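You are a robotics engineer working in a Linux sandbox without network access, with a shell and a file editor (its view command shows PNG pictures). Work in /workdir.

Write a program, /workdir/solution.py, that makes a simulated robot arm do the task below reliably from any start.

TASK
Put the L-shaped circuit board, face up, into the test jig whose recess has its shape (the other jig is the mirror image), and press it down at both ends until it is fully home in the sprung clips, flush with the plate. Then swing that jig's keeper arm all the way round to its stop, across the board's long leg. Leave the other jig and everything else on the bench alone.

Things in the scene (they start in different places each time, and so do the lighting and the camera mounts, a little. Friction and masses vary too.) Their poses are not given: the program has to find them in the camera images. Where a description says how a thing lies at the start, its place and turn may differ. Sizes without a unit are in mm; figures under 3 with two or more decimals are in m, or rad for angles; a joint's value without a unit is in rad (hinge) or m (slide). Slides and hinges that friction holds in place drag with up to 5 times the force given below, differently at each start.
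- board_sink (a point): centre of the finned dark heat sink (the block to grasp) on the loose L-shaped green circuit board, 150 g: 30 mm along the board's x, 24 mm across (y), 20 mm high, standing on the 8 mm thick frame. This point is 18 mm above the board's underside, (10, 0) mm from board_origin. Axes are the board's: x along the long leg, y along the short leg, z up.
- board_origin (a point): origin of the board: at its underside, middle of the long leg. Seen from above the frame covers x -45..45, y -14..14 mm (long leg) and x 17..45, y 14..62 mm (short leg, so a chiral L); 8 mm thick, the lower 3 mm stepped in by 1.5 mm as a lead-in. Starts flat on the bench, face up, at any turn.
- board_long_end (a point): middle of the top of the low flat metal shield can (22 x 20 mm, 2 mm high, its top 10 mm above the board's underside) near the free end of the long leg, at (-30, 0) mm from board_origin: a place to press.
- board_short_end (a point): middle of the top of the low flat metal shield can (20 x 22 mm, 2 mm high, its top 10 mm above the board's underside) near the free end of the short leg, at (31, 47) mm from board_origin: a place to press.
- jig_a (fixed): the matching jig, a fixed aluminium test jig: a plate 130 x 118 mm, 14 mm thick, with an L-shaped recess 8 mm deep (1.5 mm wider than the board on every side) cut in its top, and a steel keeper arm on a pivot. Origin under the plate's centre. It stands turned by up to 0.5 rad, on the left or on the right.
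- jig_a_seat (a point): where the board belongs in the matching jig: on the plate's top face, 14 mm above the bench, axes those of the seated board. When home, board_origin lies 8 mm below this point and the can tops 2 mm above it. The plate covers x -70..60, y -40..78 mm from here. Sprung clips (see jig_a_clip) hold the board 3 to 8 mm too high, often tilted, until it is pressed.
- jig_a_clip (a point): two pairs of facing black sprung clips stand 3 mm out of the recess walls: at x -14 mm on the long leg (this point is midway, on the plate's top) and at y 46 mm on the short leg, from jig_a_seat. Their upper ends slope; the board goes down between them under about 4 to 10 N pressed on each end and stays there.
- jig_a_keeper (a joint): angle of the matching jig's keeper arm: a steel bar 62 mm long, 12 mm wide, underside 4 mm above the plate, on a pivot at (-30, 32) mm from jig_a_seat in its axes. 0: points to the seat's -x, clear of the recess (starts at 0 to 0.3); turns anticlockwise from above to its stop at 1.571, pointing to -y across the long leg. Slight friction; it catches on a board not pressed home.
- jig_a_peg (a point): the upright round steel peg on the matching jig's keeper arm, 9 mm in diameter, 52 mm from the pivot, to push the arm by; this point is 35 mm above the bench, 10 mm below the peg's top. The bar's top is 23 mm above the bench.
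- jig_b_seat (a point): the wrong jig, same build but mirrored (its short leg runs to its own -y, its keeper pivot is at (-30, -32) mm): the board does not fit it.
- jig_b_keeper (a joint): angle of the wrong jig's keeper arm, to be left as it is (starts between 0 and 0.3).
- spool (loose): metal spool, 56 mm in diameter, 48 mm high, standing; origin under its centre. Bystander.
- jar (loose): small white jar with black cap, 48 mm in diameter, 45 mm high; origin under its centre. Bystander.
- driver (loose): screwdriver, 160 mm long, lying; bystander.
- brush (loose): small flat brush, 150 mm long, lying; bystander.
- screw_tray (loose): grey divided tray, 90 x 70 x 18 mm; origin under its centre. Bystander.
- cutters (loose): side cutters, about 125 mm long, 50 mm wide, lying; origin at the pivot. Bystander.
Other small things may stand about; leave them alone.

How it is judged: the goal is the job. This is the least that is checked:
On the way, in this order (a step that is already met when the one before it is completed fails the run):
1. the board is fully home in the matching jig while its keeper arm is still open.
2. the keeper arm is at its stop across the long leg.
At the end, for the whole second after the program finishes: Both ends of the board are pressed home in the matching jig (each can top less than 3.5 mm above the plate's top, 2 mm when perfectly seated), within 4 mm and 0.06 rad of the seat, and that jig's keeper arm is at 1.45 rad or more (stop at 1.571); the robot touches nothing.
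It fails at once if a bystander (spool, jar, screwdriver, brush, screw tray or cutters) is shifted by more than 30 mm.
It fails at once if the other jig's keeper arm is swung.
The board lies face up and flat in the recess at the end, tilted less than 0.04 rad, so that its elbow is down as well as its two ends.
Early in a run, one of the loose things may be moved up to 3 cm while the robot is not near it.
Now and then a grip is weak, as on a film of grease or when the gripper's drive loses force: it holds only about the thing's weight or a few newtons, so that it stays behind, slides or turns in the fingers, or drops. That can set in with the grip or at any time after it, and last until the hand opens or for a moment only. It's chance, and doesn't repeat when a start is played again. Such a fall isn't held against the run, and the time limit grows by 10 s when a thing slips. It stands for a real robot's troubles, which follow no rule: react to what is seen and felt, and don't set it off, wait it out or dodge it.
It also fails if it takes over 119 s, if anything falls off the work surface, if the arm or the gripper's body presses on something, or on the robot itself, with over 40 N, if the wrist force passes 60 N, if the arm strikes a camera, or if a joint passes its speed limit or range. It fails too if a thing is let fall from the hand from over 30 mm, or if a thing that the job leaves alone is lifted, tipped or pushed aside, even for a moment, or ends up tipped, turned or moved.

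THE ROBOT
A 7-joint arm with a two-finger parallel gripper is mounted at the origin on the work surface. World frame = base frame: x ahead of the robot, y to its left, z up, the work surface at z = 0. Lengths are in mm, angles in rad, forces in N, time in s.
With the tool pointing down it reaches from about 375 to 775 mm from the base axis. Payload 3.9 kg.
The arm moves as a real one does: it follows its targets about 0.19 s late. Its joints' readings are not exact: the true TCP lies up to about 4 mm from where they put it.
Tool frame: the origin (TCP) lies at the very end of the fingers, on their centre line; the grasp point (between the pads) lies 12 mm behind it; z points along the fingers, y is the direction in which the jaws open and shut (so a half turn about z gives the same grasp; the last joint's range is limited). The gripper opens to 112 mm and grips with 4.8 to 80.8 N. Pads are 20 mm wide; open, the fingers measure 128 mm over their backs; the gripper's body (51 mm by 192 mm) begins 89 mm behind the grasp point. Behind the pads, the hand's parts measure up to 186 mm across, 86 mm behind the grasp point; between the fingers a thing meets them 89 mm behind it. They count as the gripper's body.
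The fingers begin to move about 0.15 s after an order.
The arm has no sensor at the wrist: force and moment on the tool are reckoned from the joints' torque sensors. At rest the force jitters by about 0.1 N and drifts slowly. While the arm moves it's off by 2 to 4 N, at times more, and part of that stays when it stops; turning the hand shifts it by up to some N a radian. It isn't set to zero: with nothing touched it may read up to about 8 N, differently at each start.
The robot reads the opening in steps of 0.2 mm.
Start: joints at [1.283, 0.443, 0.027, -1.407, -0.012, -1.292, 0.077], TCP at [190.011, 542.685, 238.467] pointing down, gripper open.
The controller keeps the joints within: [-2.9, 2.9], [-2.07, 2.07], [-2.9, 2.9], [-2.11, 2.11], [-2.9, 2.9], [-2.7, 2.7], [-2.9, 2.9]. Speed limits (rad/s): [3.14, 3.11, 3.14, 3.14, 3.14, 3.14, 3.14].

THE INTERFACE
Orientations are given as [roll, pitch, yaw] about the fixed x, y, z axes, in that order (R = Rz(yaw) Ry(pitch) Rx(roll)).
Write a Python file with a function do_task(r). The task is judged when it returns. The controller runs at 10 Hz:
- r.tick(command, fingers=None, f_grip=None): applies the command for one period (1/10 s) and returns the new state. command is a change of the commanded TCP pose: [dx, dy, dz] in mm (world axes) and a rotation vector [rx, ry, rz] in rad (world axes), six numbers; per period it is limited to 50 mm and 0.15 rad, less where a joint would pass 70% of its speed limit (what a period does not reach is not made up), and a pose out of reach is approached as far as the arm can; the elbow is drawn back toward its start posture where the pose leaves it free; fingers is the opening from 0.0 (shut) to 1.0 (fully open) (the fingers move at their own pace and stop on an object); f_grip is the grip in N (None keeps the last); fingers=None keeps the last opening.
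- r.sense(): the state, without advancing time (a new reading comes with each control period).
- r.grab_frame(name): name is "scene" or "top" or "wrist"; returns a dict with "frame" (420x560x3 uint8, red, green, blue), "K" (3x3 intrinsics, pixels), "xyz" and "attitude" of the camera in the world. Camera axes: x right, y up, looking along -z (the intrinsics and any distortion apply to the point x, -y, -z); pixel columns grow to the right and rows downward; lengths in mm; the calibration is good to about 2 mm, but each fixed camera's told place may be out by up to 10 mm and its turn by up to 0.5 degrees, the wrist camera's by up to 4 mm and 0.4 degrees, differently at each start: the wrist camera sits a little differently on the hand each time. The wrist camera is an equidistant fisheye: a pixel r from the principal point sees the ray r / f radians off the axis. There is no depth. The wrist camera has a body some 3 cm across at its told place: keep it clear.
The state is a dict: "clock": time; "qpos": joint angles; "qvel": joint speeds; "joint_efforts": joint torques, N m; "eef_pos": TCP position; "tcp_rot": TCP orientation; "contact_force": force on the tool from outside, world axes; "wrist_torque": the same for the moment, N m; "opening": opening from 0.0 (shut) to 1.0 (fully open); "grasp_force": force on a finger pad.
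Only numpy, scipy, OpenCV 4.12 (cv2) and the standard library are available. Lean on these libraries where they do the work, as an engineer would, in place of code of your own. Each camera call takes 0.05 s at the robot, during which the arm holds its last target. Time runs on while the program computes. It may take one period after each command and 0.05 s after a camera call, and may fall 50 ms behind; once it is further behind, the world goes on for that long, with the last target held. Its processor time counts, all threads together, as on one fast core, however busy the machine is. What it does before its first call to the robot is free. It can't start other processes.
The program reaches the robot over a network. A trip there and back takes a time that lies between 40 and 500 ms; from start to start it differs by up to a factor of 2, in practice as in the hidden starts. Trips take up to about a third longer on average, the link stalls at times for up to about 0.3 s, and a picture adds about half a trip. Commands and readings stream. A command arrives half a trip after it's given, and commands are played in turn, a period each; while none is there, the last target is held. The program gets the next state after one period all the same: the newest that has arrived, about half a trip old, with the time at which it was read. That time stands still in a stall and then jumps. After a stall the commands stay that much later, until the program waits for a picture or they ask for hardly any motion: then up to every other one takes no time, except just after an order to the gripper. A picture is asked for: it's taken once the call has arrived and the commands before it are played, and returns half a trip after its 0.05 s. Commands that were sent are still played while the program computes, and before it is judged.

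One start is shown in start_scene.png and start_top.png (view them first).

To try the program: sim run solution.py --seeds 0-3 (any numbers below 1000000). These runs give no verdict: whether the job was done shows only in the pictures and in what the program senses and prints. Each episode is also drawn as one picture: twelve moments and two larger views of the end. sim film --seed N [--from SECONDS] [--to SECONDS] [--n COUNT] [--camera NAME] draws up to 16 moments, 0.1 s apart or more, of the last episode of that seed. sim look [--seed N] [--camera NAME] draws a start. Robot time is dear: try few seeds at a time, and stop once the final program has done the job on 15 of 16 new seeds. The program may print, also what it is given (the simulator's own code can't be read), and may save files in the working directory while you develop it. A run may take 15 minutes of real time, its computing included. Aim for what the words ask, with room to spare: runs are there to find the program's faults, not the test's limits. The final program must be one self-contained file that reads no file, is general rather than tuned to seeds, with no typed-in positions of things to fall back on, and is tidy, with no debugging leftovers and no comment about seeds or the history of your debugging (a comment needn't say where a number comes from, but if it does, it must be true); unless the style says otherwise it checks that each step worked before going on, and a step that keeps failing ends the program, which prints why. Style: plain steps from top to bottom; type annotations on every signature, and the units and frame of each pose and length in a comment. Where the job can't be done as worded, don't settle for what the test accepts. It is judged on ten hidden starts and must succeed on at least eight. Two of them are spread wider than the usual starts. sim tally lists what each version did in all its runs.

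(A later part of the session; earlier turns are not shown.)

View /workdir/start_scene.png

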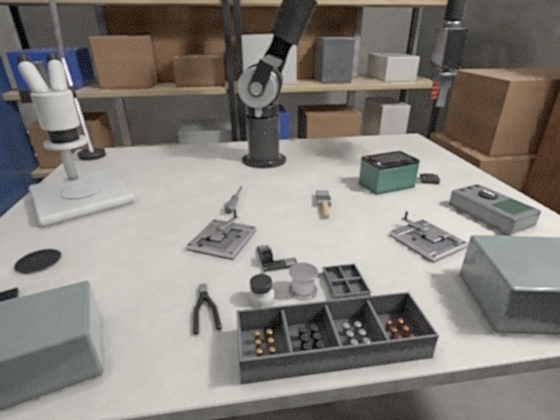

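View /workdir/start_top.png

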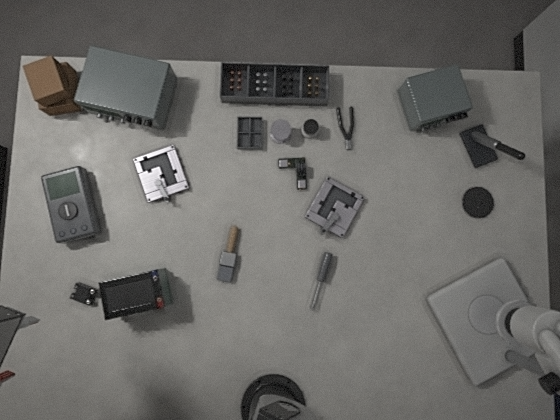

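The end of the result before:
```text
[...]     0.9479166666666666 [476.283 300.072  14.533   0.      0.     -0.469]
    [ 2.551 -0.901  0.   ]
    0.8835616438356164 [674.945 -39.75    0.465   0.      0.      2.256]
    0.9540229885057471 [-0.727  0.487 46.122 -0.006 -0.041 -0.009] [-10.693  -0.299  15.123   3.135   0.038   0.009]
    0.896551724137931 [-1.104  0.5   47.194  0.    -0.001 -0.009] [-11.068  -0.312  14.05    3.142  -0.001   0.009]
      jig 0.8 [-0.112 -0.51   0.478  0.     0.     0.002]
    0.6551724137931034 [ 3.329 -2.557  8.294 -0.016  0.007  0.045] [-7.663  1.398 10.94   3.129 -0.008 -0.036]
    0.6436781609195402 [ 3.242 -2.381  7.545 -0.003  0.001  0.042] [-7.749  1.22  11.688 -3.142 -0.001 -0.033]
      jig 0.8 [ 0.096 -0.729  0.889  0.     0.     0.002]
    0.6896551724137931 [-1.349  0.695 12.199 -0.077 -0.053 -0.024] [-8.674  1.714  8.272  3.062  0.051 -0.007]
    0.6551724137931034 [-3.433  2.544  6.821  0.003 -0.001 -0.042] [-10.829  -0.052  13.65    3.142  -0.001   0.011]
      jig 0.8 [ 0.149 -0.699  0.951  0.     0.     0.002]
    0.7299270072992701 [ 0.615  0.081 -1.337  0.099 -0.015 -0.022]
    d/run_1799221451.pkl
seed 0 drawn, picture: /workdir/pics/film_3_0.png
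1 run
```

```bash
cd /workdir; cat > show.py <<'E'
import pickle,sys,cv2,numpy as np
sh,log=pickle.load(open(sys.argv[1],'rb'))
w=[s for s in sh if s['name']=='wrist']
idx=[int(a) for a in sys.argv[2:]] or range(len(w))
ims=[cv2.resize(w[i]['frame'][90:320,150:430,::-1],None,fx=2,fy=2,interpolation=cv2.INTER_CUBIC) for i in idx]
for i,im in zip(idx,ims): cv2.putText(im,'%d t=%.1f'%(i,w[i]['s']['clock']),(5,20),0,.7,(0,255,255),2)
while len(ims)%3: ims.append(ims[0]*0)
cv2.imwrite('m.png',np.vstack([np.hstack(ims[i:i+3]) for i in range(0,len(ims),3)]))
E
python3 show.py d/run_1799221451.pkl 3 5 6 7 8 9 10 12 13
cat > lg.py <<'E'
import pickle,sys,numpy as np
np.set_printoptions(precision=1,suppress=True,linewidth=150)
sh,log=pickle.load(open(sys.argv[1],'rb'))
a,b=map(float,sys.argv[2:4]); k=int(sys.argv[4]) if len(sys.argv)>4 else 1
for s in log[::k]:
    if a<=s['clock']<=b: print('%.2f'%s['clock'],s['cmd'],s['eef_pos'],s['contact_force'],'%.1f %.1f'%(s['opening']*112,s['grasp_force']))
E
python3 -c "
import pickle
sh,log=pickle.load(open('d/run_1799221451.pkl','rb'));print([round(s['s']['clock'],1) for s in sh])"; python3 lg.py d/run_1799221451.pkl 12.5 19.5
```

View /workdir/m.png

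View /workdir/pics/film_3_0.png

```text
[0.2, 4.8, 8.3, 12.6, 24.6, 26.9, 35.6, 36.9, 38.0, 38.8, 47.9, 50.2, 56.9, 66.9, 67.2]
12.68 [496.6 359.9  21.4] [496.1 359.6  19.8] [ 6.3 -5.3 -3.1] 0.5 0.0
12.78 [496.6 359.9  21.4] [496.1 359.5  19.7] [ 6.4 -5.  -3.1] 0.5 0.0
12.88 [496.6 359.9  21.4] [496.1 359.5  19.7] [ 6.5 -5.1 -2.9] 0.5 0.0
12.97 [496.6 359.9  21.1] [496.2 359.7  20.2] [ 6.9 -5.9 -2.9] 0.5 0.0
13.07 [496.6 359.9  20.9] [496.5 360.   21. ] [ 7.3 -5.6 -2.7] 0.5 0.0
13.18 [496.6 359.9  20.6] [496.7 360.2  21.6] [ 6.7 -5.6 -2.7] 0.5 0.0
13.28 [496.6 359.9  20.4] [496.8 360.2  21.7] [ 6.7 -6.1 -3. ] 0.5 0.0
13.38 [496.6 359.9  20.1] [496.8 360.2  21.6] [ 6.4 -6.  -2.8] 0.5 0.0
13.47 [496.6 359.9  19.9] [496.8 360.2  21.4] [ 5.8 -5.9 -2.8] 0.5 0.0
13.57 [496.6 359.9  19.6] [496.8 360.2  21.2] [ 5.9 -5.9 -2.8] 0.5 0.0
13.68 [496.6 359.9  19.4] [496.8 360.2  20.9] [ 5.9 -6.1 -2.9] 0.5 0.0
13.78 [496.6 359.9  19.1] [496.8 360.2  20.7] [ 6.3 -6.  -2.9] 0.5 0.0
13.88 [496.6 359.9  18.9] [496.8 360.2  20.5] [ 6.1 -5.7 -2.6] 0.5 0.0
13.97 [496.6 359.9  18.6] [496.8 360.2  20.2] [ 5.4 -5.7 -2.3] 0.5 0.0
14.07 [496.6 359.9  18.4] [496.8 360.2  20. ] [ 5.7 -5.5 -2.8] 0.5 0.0
14.18 [496.6 359.9  18.1] [496.8 360.2  19.7] [ 5.6 -5.4 -2.4] 0.5 0.0
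14.28 [496.6 359.9  17.9] [496.8 360.2  19.5] [ 5.4 -5.5 -2.5] 0.5 0.0
14.38 [496.6 359.9  17.6] [496.8 360.2  19.2] [ 5.4 -5.6 -2.4] 0.5 0.0
14.47 [496.6 359.9  17.4] [496.8 360.2  19. ] [ 5.6 -6.  -2.4] 0.5 0.0
14.57 [496.6 359.9  17.1] [496.8 360.2  18.7] [ 5.4 -6.1 -2.4] 0.5 0.0
14.68 [496.6 359.9  16.9] [496.8 360.2  18.4] [ 5.6 -6.  -3. ] 0.5 0.0
14.78 [496.6 359.9  16.6] [496.8 360.2  18.2] [ 5.6 -5.9 -3. ] 0.5 0.0
14.88 [496.6 359.9  16.4] [496.8 360.2  18. ] [ 5.7 -6.3 -2.8] 0.5 0.0
14.97 [496.6 359.9  16.1] [496.8 360.2  17.7] [ 5.7 -6.1 -3. ] 0.5 0.0
15.07 [496.6 359.9  15.9] [496.8 360.2  17.5] [ 5.5 -6.4 -2.7] 0.5 0.0
15.18 [496.6 359.9  15.6] [496.8 360.2  17.2] [ 5.1 -6.4 -2.5] 0.5 0.0
15.28 [496.6 359.9  15.4] [496.8 360.2  17. ] [ 5.4 -6.6 -2.5] 0.5 0.0
15.38 [496.6 359.9  15.1] [496.8 360.2  16.7] [ 5.3 -6.8 -2.7] 0.5 0.0
15.47 [496.6 359.9  14.9] [496.8 360.2  16.5] [ 5.  -6.8 -2.9] 0.5 0.0
15.57 [496.6 359.9  14.6] [496.8 360.2  16.2] [ 5.2 -7.2 -2.7] 0.5 0.0
15.68 [496.6 359.9  14.4] [496.8 360.2  16. ] [ 5.9 -6.8 -3. ] 0.5 0.0
15.78 [496.6 359.9  14.1] [496.8 360.3  15.7] [ 5.9 -6.5 -3.2] 0.5 0.0
15.88 [496.6 359.9  13.9] [496.8 360.2  15.5] [ 4.9 -6.6  0. ] 0.5 1.4
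15.97 [496.6 359.9  13.6] [496.8 360.2  15.5] [ 5.  -6.2 -0.2] 0.5 1.4
16.07 [496.6 359.9  13.4] [496.8 360.2  15.5] [ 3.8 -6.9  3.5] 0.5 3.2
16.18 [496.6 359.9  13.1] [496.8 360.2  15.5] [ 3.3 -7.   5.2] 0.5 4.1
16.27 [496.6 359.9  12.9] [496.8 360.2  15.5] [ 2.9 -7.2  7. ] 0.5 4.9
16.38 [496.6 359.9  12.6] [496.8 360.2  15.5] [ 2.2 -7.4  8.6] 0.5 5.8
16.48 [496.6 359.9  12.4] [496.8 360.2  15.5] [ 1.9 -7.4 10.5] 0.5 6.7
16.57 [496.6 359.9  12.4] [496.8 360.2  15.5] [ 1.4 -7.7 12.2] 0.5 7.6
16.68 [496.6 359.9  12.4] [496.8 360.2  15.5] [ 0.9 -7.8 14. ] 0.5 8.5
16.77 [496.6 359.9  12.4] [496.8 360.2  15.5] [ 0.5 -7.9 15.5] 0.5 9.3
16.88 [496.6 359.9  12.4] [496.8 360.2  15.5] [ 0.3 -8.  16. ] 0.5 9.6
16.98 [496.6 359.9  12.4] [496.8 360.2  15.5] [ 0.2 -8.2 16.3] 0.5 9.7
17.07 [496.6 359.9  12.4] [496.8 360.2  15.5] [ 0.2 -8.  16.3] 0.5 9.7
17.18 [496.6 359.9  12.4] [496.8 360.2  15.5] [ 0.2 -8.1 16.4] 0.5 9.7
17.27 [496.6 359.9  12.4] [496.8 360.2  15.5] [ 0.2 -8.1 16.4] 0.5 9.7
17.38 [496.6 359.9  12.4] [496.8 360.2  15.5] [ 0.3 -8.2 16.4] 0.5 9.7
17.48 [496.6 359.9  12.4] [496.8 360.2  15.5] [ 0.2 -8.1 16.3] 0.5 9.7
17.57 [496.6 359.9  12.4] [496.8 360.2  15.5] [ 0.1 -8.3 16.3] 0.5 9.7
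17.68 [496.6 359.9  12.4] [496.8 360.2  15.5] [ 0.1 -8.3 16.2] 0.5 9.7
17.77 [496.6 359.9  15.4] [496.8 360.2  15.5] [ 0.2 -8.2 16.3] 0.5 9.7
17.88 [496.6 359.9  24. ] [496.8 360.2  15.5] [ 0.1 -8.3 16.2] 0.5 9.7
17.98 [496.6 359.9  36.5] [496.8 360.2  15.5] [ 0.5 -8.2 14.2] 0.5 8.6
18.07 [496.6 359.9  50.3] [496.8 360.3  15.6] [ 5.3 -6.6 -3. ] 0.5 0.1
18.18 [496.6 359.9  62.7] [497.3 360.8  17.9] [ 6.7 -5.4 -4.8] 0.5 0.0
18.27 [496.6 359.9  71.3] [494.9 358.8  24.9] [ 5.9 -7.1 -4.9] 0.5 0.0
18.38 [496.6 359.9  74.4] [495.4 359.1  37.2] [ 5.5 -6.7 -2.9] 0.5 0.0
18.48 [496.6 359.9  74.4] [496.5 359.9  50.9] [ 7.2 -5.9 -2.1] 0.5 0.0
18.57 [496.9 359.6  74.4] [497.  360.3  62.5] [ 6.5 -6.2 -1.6] 0.5 0.0
18.68 [497.6 358.9  74.4] [497.1 360.5  70.1] [ 5.6 -5.  -3.4] 0.5 0.0
18.77 [498.9 357.6  74.4] [497.  360.4  73.4] [ 5.  -5.5 -4.4] 2.4 0.0
18.88 [500.6 355.8  74.4] [496.8 360.1  74.2] [ 5.3 -6.2 -4.3] 13.0 0.0
18.98 [502.8 353.5  74.4] [497.1 359.6  74.4] [ 5.5 -6.7 -4.3] 25.3 0.0
19.07 [505.5 350.6  74.4] [497.9 358.8  74.5] [ 6.4 -7.  -4.1] 37.6 0.0
19.18 [508.6 347.3  74.4] [499.3 357.5  74.7] [ 5.5 -4.7 -3.9] 50.2 0.0
19.27 [512.2 343.4  74.4] [501.1 355.7  74.8] [ 6.3 -4.9 -3.9] 58.7 0.0
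19.38 [516.1 339.1  74.4] [503.4 353.4  74.9] [ 4.4 -6.  -5.3] 59.9 0.0
19.48 [520.4 334.2  74.4] [506.1 350.5  75. ] [ 6.1 -4.8 -3. ] 59.9 0.0
Traceback (most recent call last):
  File "/workdir/show.py", line 5, in <module>
    ims=[cv2.resize(w[i]['frame'][90:320,150:430,::-1],None,fx=2,fy=2,interpolation=cv2.INTER_CUBIC) for i in idx]
                    ~^^^
IndexError: list index out of range
```

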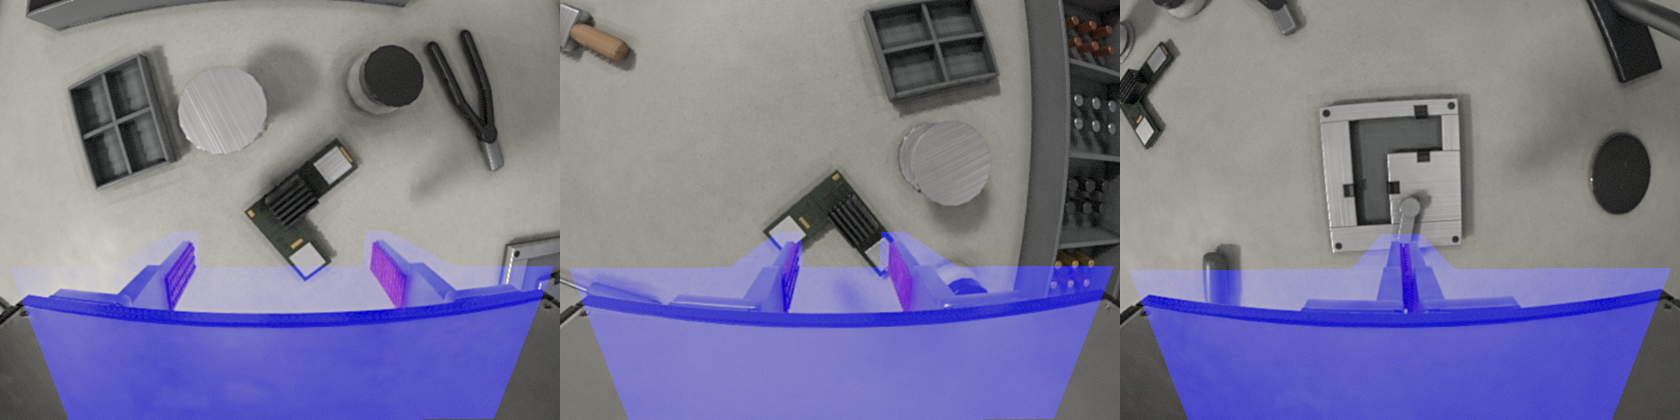

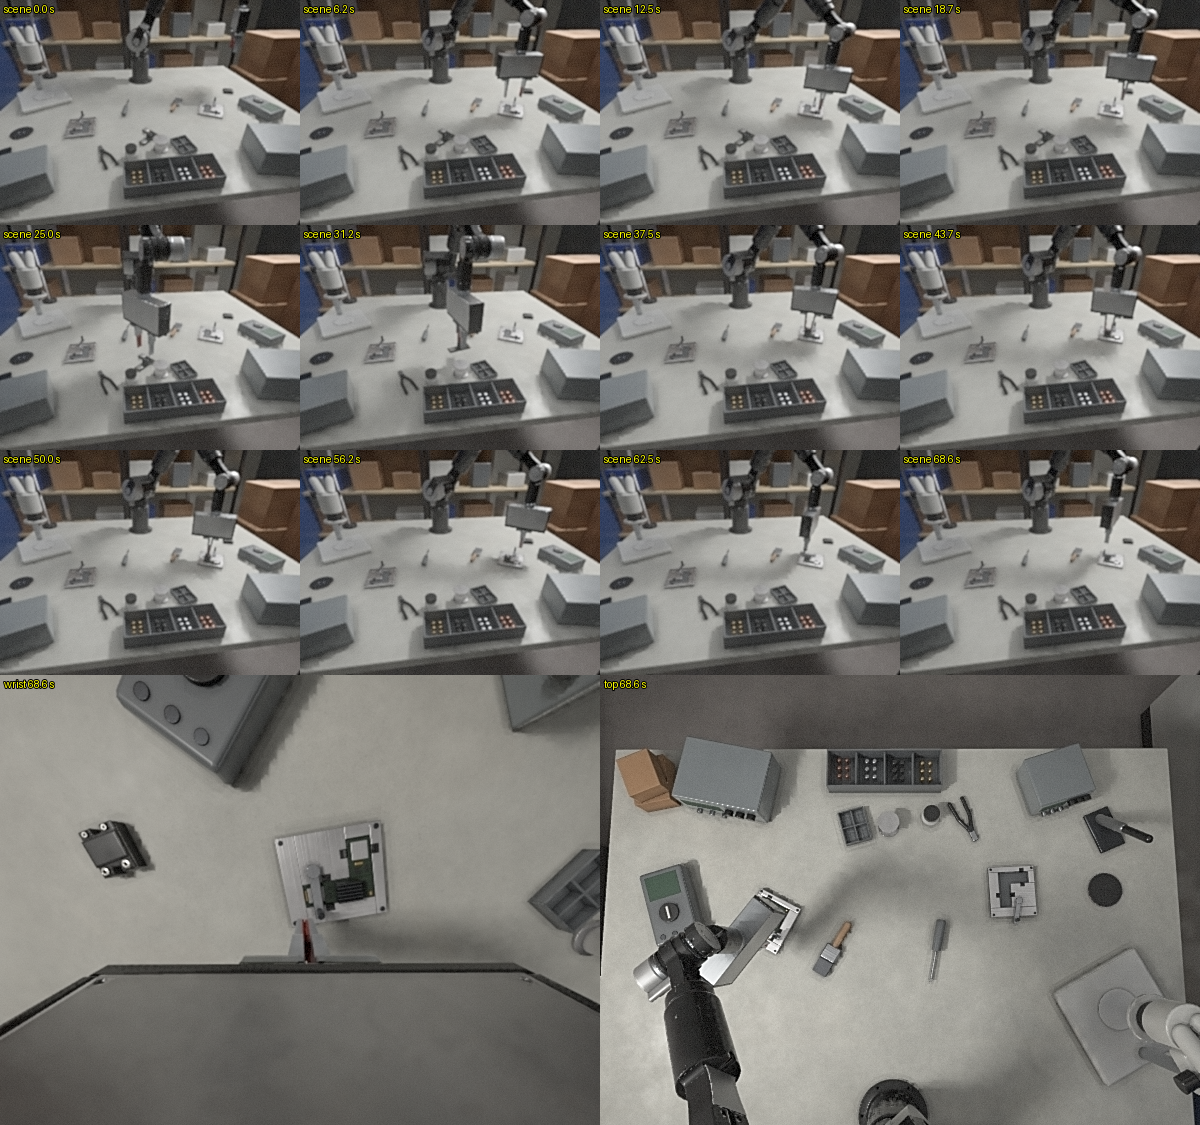

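```bash
cd /workdir; python3 show.py d/run_1799221451.pkl 3 5 6 7 8 9 10 11 12; python3 lg.py d/run_1799221451.pkl 26.5 29 2; echo;python3 lg.py d/run_1799221451.pkl 35 67 3
```

View /workdir/m.png

```text
26.92 [668.6 -32.   14.5] [666.7 -31.6  14.1] [-5.7 -2.1 -3.5] 48.1 0.0
27.22 [668.6 -32.   14.5] [668.2 -31.6  14.8] [-4.8 -0.6 -3.9] 48.1 0.0
27.42 [668.6 -32.   14.5] [668.6 -31.7  15. ] [-4.2 -0.7 -4. ] 46.6 0.0
27.62 [668.6 -32.   14.5] [668.7 -31.7  15.1] [-4.5 -0.5 -3.9] 24.2 0.0
27.82 [668.6 -32.   14.5] [668.7 -31.7  15.1] [-4.7 -0.7 -4. ] 23.7 60.0
28.02 [668.6 -32.   14.5] [668.7 -31.7  15. ] [-5.  -0.7 -4.1] 23.7 60.0
28.22 [668.6 -32.   14.5] [668.7 -31.7  15. ] [-5.  -0.7 -4.3] 23.7 60.0
28.42 [668.6 -32.   14.5] [668.7 -31.6  15. ] [-4.9 -0.6 -4.3] 23.7 60.0
28.62 [668.6 -32.   16.7] [668.8 -31.6  15. ] [-4.7 -0.6 -4.7] 23.7 60.0
28.82 [668.6 -32.   33. ] [668.8 -31.6  15. ] [-4.6 -0.5 -4.9] 23.7 60.0

35.69 [485.6 297.8  72.3] [485.7 298.2  75.7] [ 5.8 -6.9 -5.3] 23.7 60.0
35.99 [486.2 297.2  44.8] [486.  298.2  74.6] [ 5.5 -7.  -3.7] 23.7 60.0
36.29 [486.4 297.   34.7] [487.3 298.7  57.2] [ 5.3 -5.  -5.6] 23.7 60.0
36.59 [486.4 297.   34.7] [486.4 297.1  36.8] [ 5.5 -5.5 -3.8] 23.7 60.0
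37.24 [484.4 300.2  34.2] [485.9 296.7  33.2] [ 6.  -6.  -3.9] 23.7 60.0
37.54 [484.4 300.2  34.2] [485.9 298.2  34.7] [ 6.8 -7.1 -3.8] 23.7 60.0
38.20 [484.4 300.2  34.2] [484.5 300.7  34.9] [ 6.  -7.7 -3.9] 23.7 60.0
38.85 [484.4 300.2  34.2] [484.6 300.6  34.9] [ 6.6 -7.6 -4.4] 23.7 60.0
39.15 [484.4 300.2  33.9] [484.6 300.5  34.8] [ 6.5 -6.9 -4.2] 23.7 60.0
39.45 [484.4 300.2  33. ] [484.6 300.6  34.7] [ 6.5 -7.3 -4.1] 23.7 60.0
39.75 [484.4 300.2  32.1] [484.6 300.5  33.9] [ 6.5 -6.5 -3.7] 23.7 60.0
40.05 [484.4 300.2  31.2] [484.6 300.5  33. ] [ 6.5 -6.  -4.1] 23.7 60.0
40.35 [484.4 300.2  30.3] [484.6 300.6  32.1] [ 6.4 -6.2 -4.1] 23.7 60.0
40.65 [484.4 300.2  29.4] [484.6 300.5  31.2] [ 6.2 -5.1 -3.3] 23.7 60.0
40.95 [484.4 300.2  28.5] [484.6 300.4  30.3] [ 5.  -5.2 -3.1] 23.7 60.0
41.25 [484.4 300.2  27.6] [484.5 300.3  29.4] [ 5.4 -5.9 -3. ] 23.7 60.0
41.55 [484.4 300.2  26.7] [484.6 300.5  28.7] [ 5.3 -5.6 -2.3] 23.7 60.0
41.85 [484.4 300.2  25.8] [484.8 300.5  28.1] [ 4.6 -6.7  2.3] 23.7 60.0
42.15 [484.4 300.2  24.9] [485.  300.3  27.6] [ 4.1 -7.5  8. ] 23.7 60.0
42.45 [484.4 300.2  24. ] [484.6 300.   26.5] [ 5.2 -8.5 -3.3] 23.7 60.0
42.75 [484.4 300.2  23.1] [484.6 300.1  26. ] [  4.4 -10.2  -2.4] 23.7 60.0
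43.05 [484.4 300.2  22.2] [484.6 300.1  25.6] [  3.6 -10.7   1.7] 23.7 60.0
43.35 [484.4 300.2  21.3] [484.7 300.   25.4] [  2.1 -11.    8.2] 23.7 60.0
43.65 [484.4 300.2  20.4] [484.8 300.   25.1] [  0.4 -11.6  14.2] 23.7 60.0
43.95 [484.4 300.2  19.5] [484.9 299.8  24.9] [ -0.4 -12.7  18.4] 23.7 60.0
44.25 [484.4 300.2  19.5] [484.9 299.6  24.6] [ -0.7 -14.2  20.4] 23.7 60.0
44.55 [484.4 300.2  19.5] [484.7 298.8  23.4] [  2.6 -13.9  -1.1] 23.7 60.1
44.85 [484.4 300.2  19.5] [484.7 298.7  23.3] [  2.1 -14.    0.2] 23.7 60.1
45.15 [484.4 300.2  19.5] [484.7 298.7  23.1] [  2.5 -14.3  -0.4] 23.7 60.1
45.45 [484.4 300.2  19.5] [484.7 298.7  23. ] [  2.7 -14.2  -0.5] 23.7 60.1
45.75 [484.4 300.2  19.5] [486.  301.9  22.5] [ 5.2 -6.2 -2.8] 45.9 0.0
46.05 [484.4 300.2  19.5] [485.3 301.3  20.3] [ 5.3 -5.6 -3.2] 48.1 0.0
46.35 [484.4 300.2  19.5] [484.6 301.   20. ] [ 5.2 -5.9 -3.2] 48.1 0.0
46.65 [484.4 300.2  28.9] [484.6 300.6  20. ] [ 5.4 -6.1 -3.1] 48.1 0.0
46.95 [484.4 300.2  60.1] [481.8 298.5  20.4] [ 5.7 -6.  -4.2] 48.1 0.0
47.25 [484.4 300.2  69.5] [484.1 300.2  49.8] [ 5.4 -5.3 -2.7] 48.1 0.0
47.55 [484.4 300.2  69.5] [484.7 300.7  68.9] [ 6.1 -6.7 -4.2] 48.1 0.0
48.21 [475.9 304.2  68.1] [484.7 300.4  70.1] [ 6.1 -7.1 -3.6] 48.1 0.0
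48.51 [452.5 314.3  64.1] [483.4 300.7  71. ] [ 6.6 -7.4 -2.2] 23.2 0.0
48.81 [450.2 315.2  57.4] [459.9 311.5  66.3] [ 6.  -5.3 -2.5] 0.5 0.0
49.11 [450.2 315.2  34. ] [451.4 316.3  63.2] [ 5.6 -6.1 -1.9] 0.5 0.0
49.41 [450.2 315.2  20.7] [451.1 316.2  44.1] [ 7.  -5.9 -3.2] 0.5 0.0
49.71 [450.2 315.2  20.7] [450.3 315.6  24.1] [ 6.4 -6.  -3.8] 0.5 0.0
50.37 [450.2 315.2  20.7] [450.3 315.7  21.4] [ 6.7 -6.6 -2.5] 0.5 0.0
50.67 [450.2 315.2  20.1] [450.4 315.5  21.4] [ 6.6 -6.3 -2.6] 0.5 0.1
50.97 [450.2 315.2  19.2] [450.4 315.5  21.1] [ 6.6 -7.  -2.3] 0.5 0.3
51.27 [450.2 315.2  18.3] [450.4 315.6  20.5] [ 6.2 -6.6 -2.2] 0.5 0.4
51.57 [450.2 315.2  17.4] [450.5 315.6  19.6] [ 6.1 -5.8 -2.2] 0.5 0.5
51.87 [450.2 315.2  16.5] [450.4 315.6  18.7] [ 7.  -6.7 -1.8] 0.5 0.9
52.17 [450.2 315.2  15.6] [450.4 315.7  18.1] [ 5.3 -7.3  2.1] 0.5 3.2
52.47 [450.2 315.2  14.7] [450.7 315.7  17.6] [ 3.9 -7.3  5.7] 0.5 5.3
52.77 [450.2 315.2  13.8] [450.7 315.8  17.3] [ 3.9 -8.3  9.1] 0.5 7.0
53.07 [450.2 315.2  13.2] [450.8 315.8  17.2] [ 2.  -8.3 20.5] 0.5 12.6
53.37 [450.2 315.2  13.2] [450.8 315.8  17.2] [ 0.5 -8.5 28.8] 0.5 16.7
53.67 [450.2 315.2  13.2] [450.8 315.8  17.2] [-0.3 -8.3 30.5] 0.5 17.5
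53.97 [450.2 315.2  13.2] [450.8 315.8  17.2] [-0.  -7.9 29.9] 0.5 17.3
54.27 [450.2 315.2  16.3] [450.8 315.8  17.2] [ 1.3 -8.8 27. ] 0.5 15.6
54.57 [450.2 315.2  47.3] [450.8 315.8  17.2] [ 0.8 -8.5 26.1] 0.5 15.1
54.87 [449.7 317.9  58.7] [447.  313.1  31.3] [ 5.  -4.7 -3. ] 0.5 0.0
55.17 [442.4 350.6  58.7] [450.  316.8  57.3] [ 6.2 -6.7 -4.5] 0.5 0.0
55.47 [432.8 383.5  58.7] [447.1 340.2  64.2] [ 6.8 -7.8 -2.9] 0.5 0.0
55.77 [431.9 386.2  52. ] [437.  376.1  64. ] [ 5.3 -7.4 -3.3] 0.5 0.0
56.07 [431.9 386.2  33.5] [432.3 385.2  58.4] [ 4.7 -8.  -2.9] 0.5 0.0
56.37 [431.9 386.2  31.7] [432.6 387.2  40.5] [ 5.8 -8.4 -3.2] 0.5 0.0
57.02 [431.9 386.2  31.7] [432.  386.5  32.2] [ 4.8 -7.1 -1.1] 0.5 0.0
57.33 [427.1 382.   31.7] [432.  386.3  32. ] [ 4.8 -7.  -1.2] 0.5 0.0
57.62 [422.8 377.2  31.7] [427.4 382.4  28.8] [ 5.  -7.8 -3.2] 0.5 0.0
57.92 [419.1 372.   31.7] [423.7 378.7  29.6] [ 7.3 -4.7 -5.7] 0.5 0.7
58.23 [416.  366.3  31.7] [419.9 373.6  29.6] [ 6.9 -5.1 -3.3] 0.5 0.7
58.52 [413.7 360.3  31.7] [416.7 368.1  29.7] [ 8.4 -1.7 -3. ] 0.5 0.7
58.83 [412.  354.1  31.7] [414.1 362.3  29.8] [ 7.7  0.1 -4.7] 0.5 0.7
59.12 [411.2 347.7  31.7] [412.3 356.3  29.9] [ 7.3 -1.6 -4.2] 0.5 0.7
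59.42 [411.1 341.3  31.7] [411.1 350.   29.9] [ 8.1 -0.7 -4.3] 0.5 0.7
59.73 [411.8 334.9  31.7] [410.7 343.7  29.9] [ 7.5  1.  -4.4] 0.5 0.7
60.02 [413.2 328.7  31.7] [411.1 337.5  30. ] [ 7.6 -0.  -4.6] 0.5 0.7
60.33 [415.4 322.6  31.7] [412.2 331.3  30. ] [ 4.3  2.6 -2.7] 0.5 0.7
60.62 [418.3 316.9  31.7] [414.  325.2  30. ] [ 4.9  0.8 -3.1] 0.5 0.7
60.92 [420.3 313.7  31.7] [416.6 319.4  30. ] [ 4.6  1.6 -2.5] 0.5 0.7
61.23 [421.2 312.4  31.7] [418.7 315.6  30.2] [ 3.2  1.1 -4.7] 0.5 0.5
61.52 [422.2 311.1  31.7] [421.1 310.7  31.3] [ 2.   3.5 -4.1] 0.5 0.7
61.83 [423.2 309.8  31.7] [421.8 310.6  32.4] [ 0.8  2.5 -5.2] 0.5 0.7
62.12 [424.2 308.6  31.7] [423.6 311.   33.8] [ 1.9  3.1 -4.5] 0.5 0.7
62.42 [425.3 307.4  31.7] [425.  310.1  34.2] [-0.6  1.6 -1.6] 0.5 0.8
62.73 [426.4 306.2  31.7] [425.8 308.8  32.8] [ 0.8  2.1 -2.1] 0.5 0.7
63.02 [427.5 305.1  31.7] [426.3 307.1  32.4] [ 0.4  3.8 -2.5] 0.5 0.7
63.33 [428.7 304.   31.7] [427.3 305.8  32.3] [ 1.8  3.7 -2.2] 0.5 0.7
63.62 [429.9 302.9  31.7] [428.5 304.7  32.3] [ 1.   2.8 -2.8] 0.5 0.7
63.92 [431.1 301.9  31.7] [429.1 304.   32.3] [-1.2  4.3 -2. ] 0.5 2.2
64.22 [431.6 301.6  31.7] [429.1 303.7  32.2] [-5.7  6.1  0.5] 0.5 4.3
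64.53 [431.6 301.6  31.7] [429.1 303.5  32.2] [-7.8  7.   3.2] 0.5 5.3
64.83 [431.6 301.6  31.7] [429.1 303.5  32.1] [-7.7  6.9  3.1] 0.5 5.3
65.12 [430.8 302.4  31.7] [429.1 303.5  32.2] [-7.7  6.9  3. ] 0.5 5.3
65.42 [424.  309.   31.7] [429.1 303.6  32.2] [-5.4  5.9  1.4] 0.5 4.1
65.72 [423.2 309.8  43. ] [426.4 305.5  32.3] [ 2.3  0.8 -2.4] 0.5 0.0
66.03 [423.2 309.8  73.7] [422.3 308.3  34.5] [ 3.7  0.5 -4.9] 0.5 0.0
66.33 [423.2 309.8  76.7] [423.5 309.9  64.7] [ 3.2  1.3 -0.7] 0.5 0.0
```

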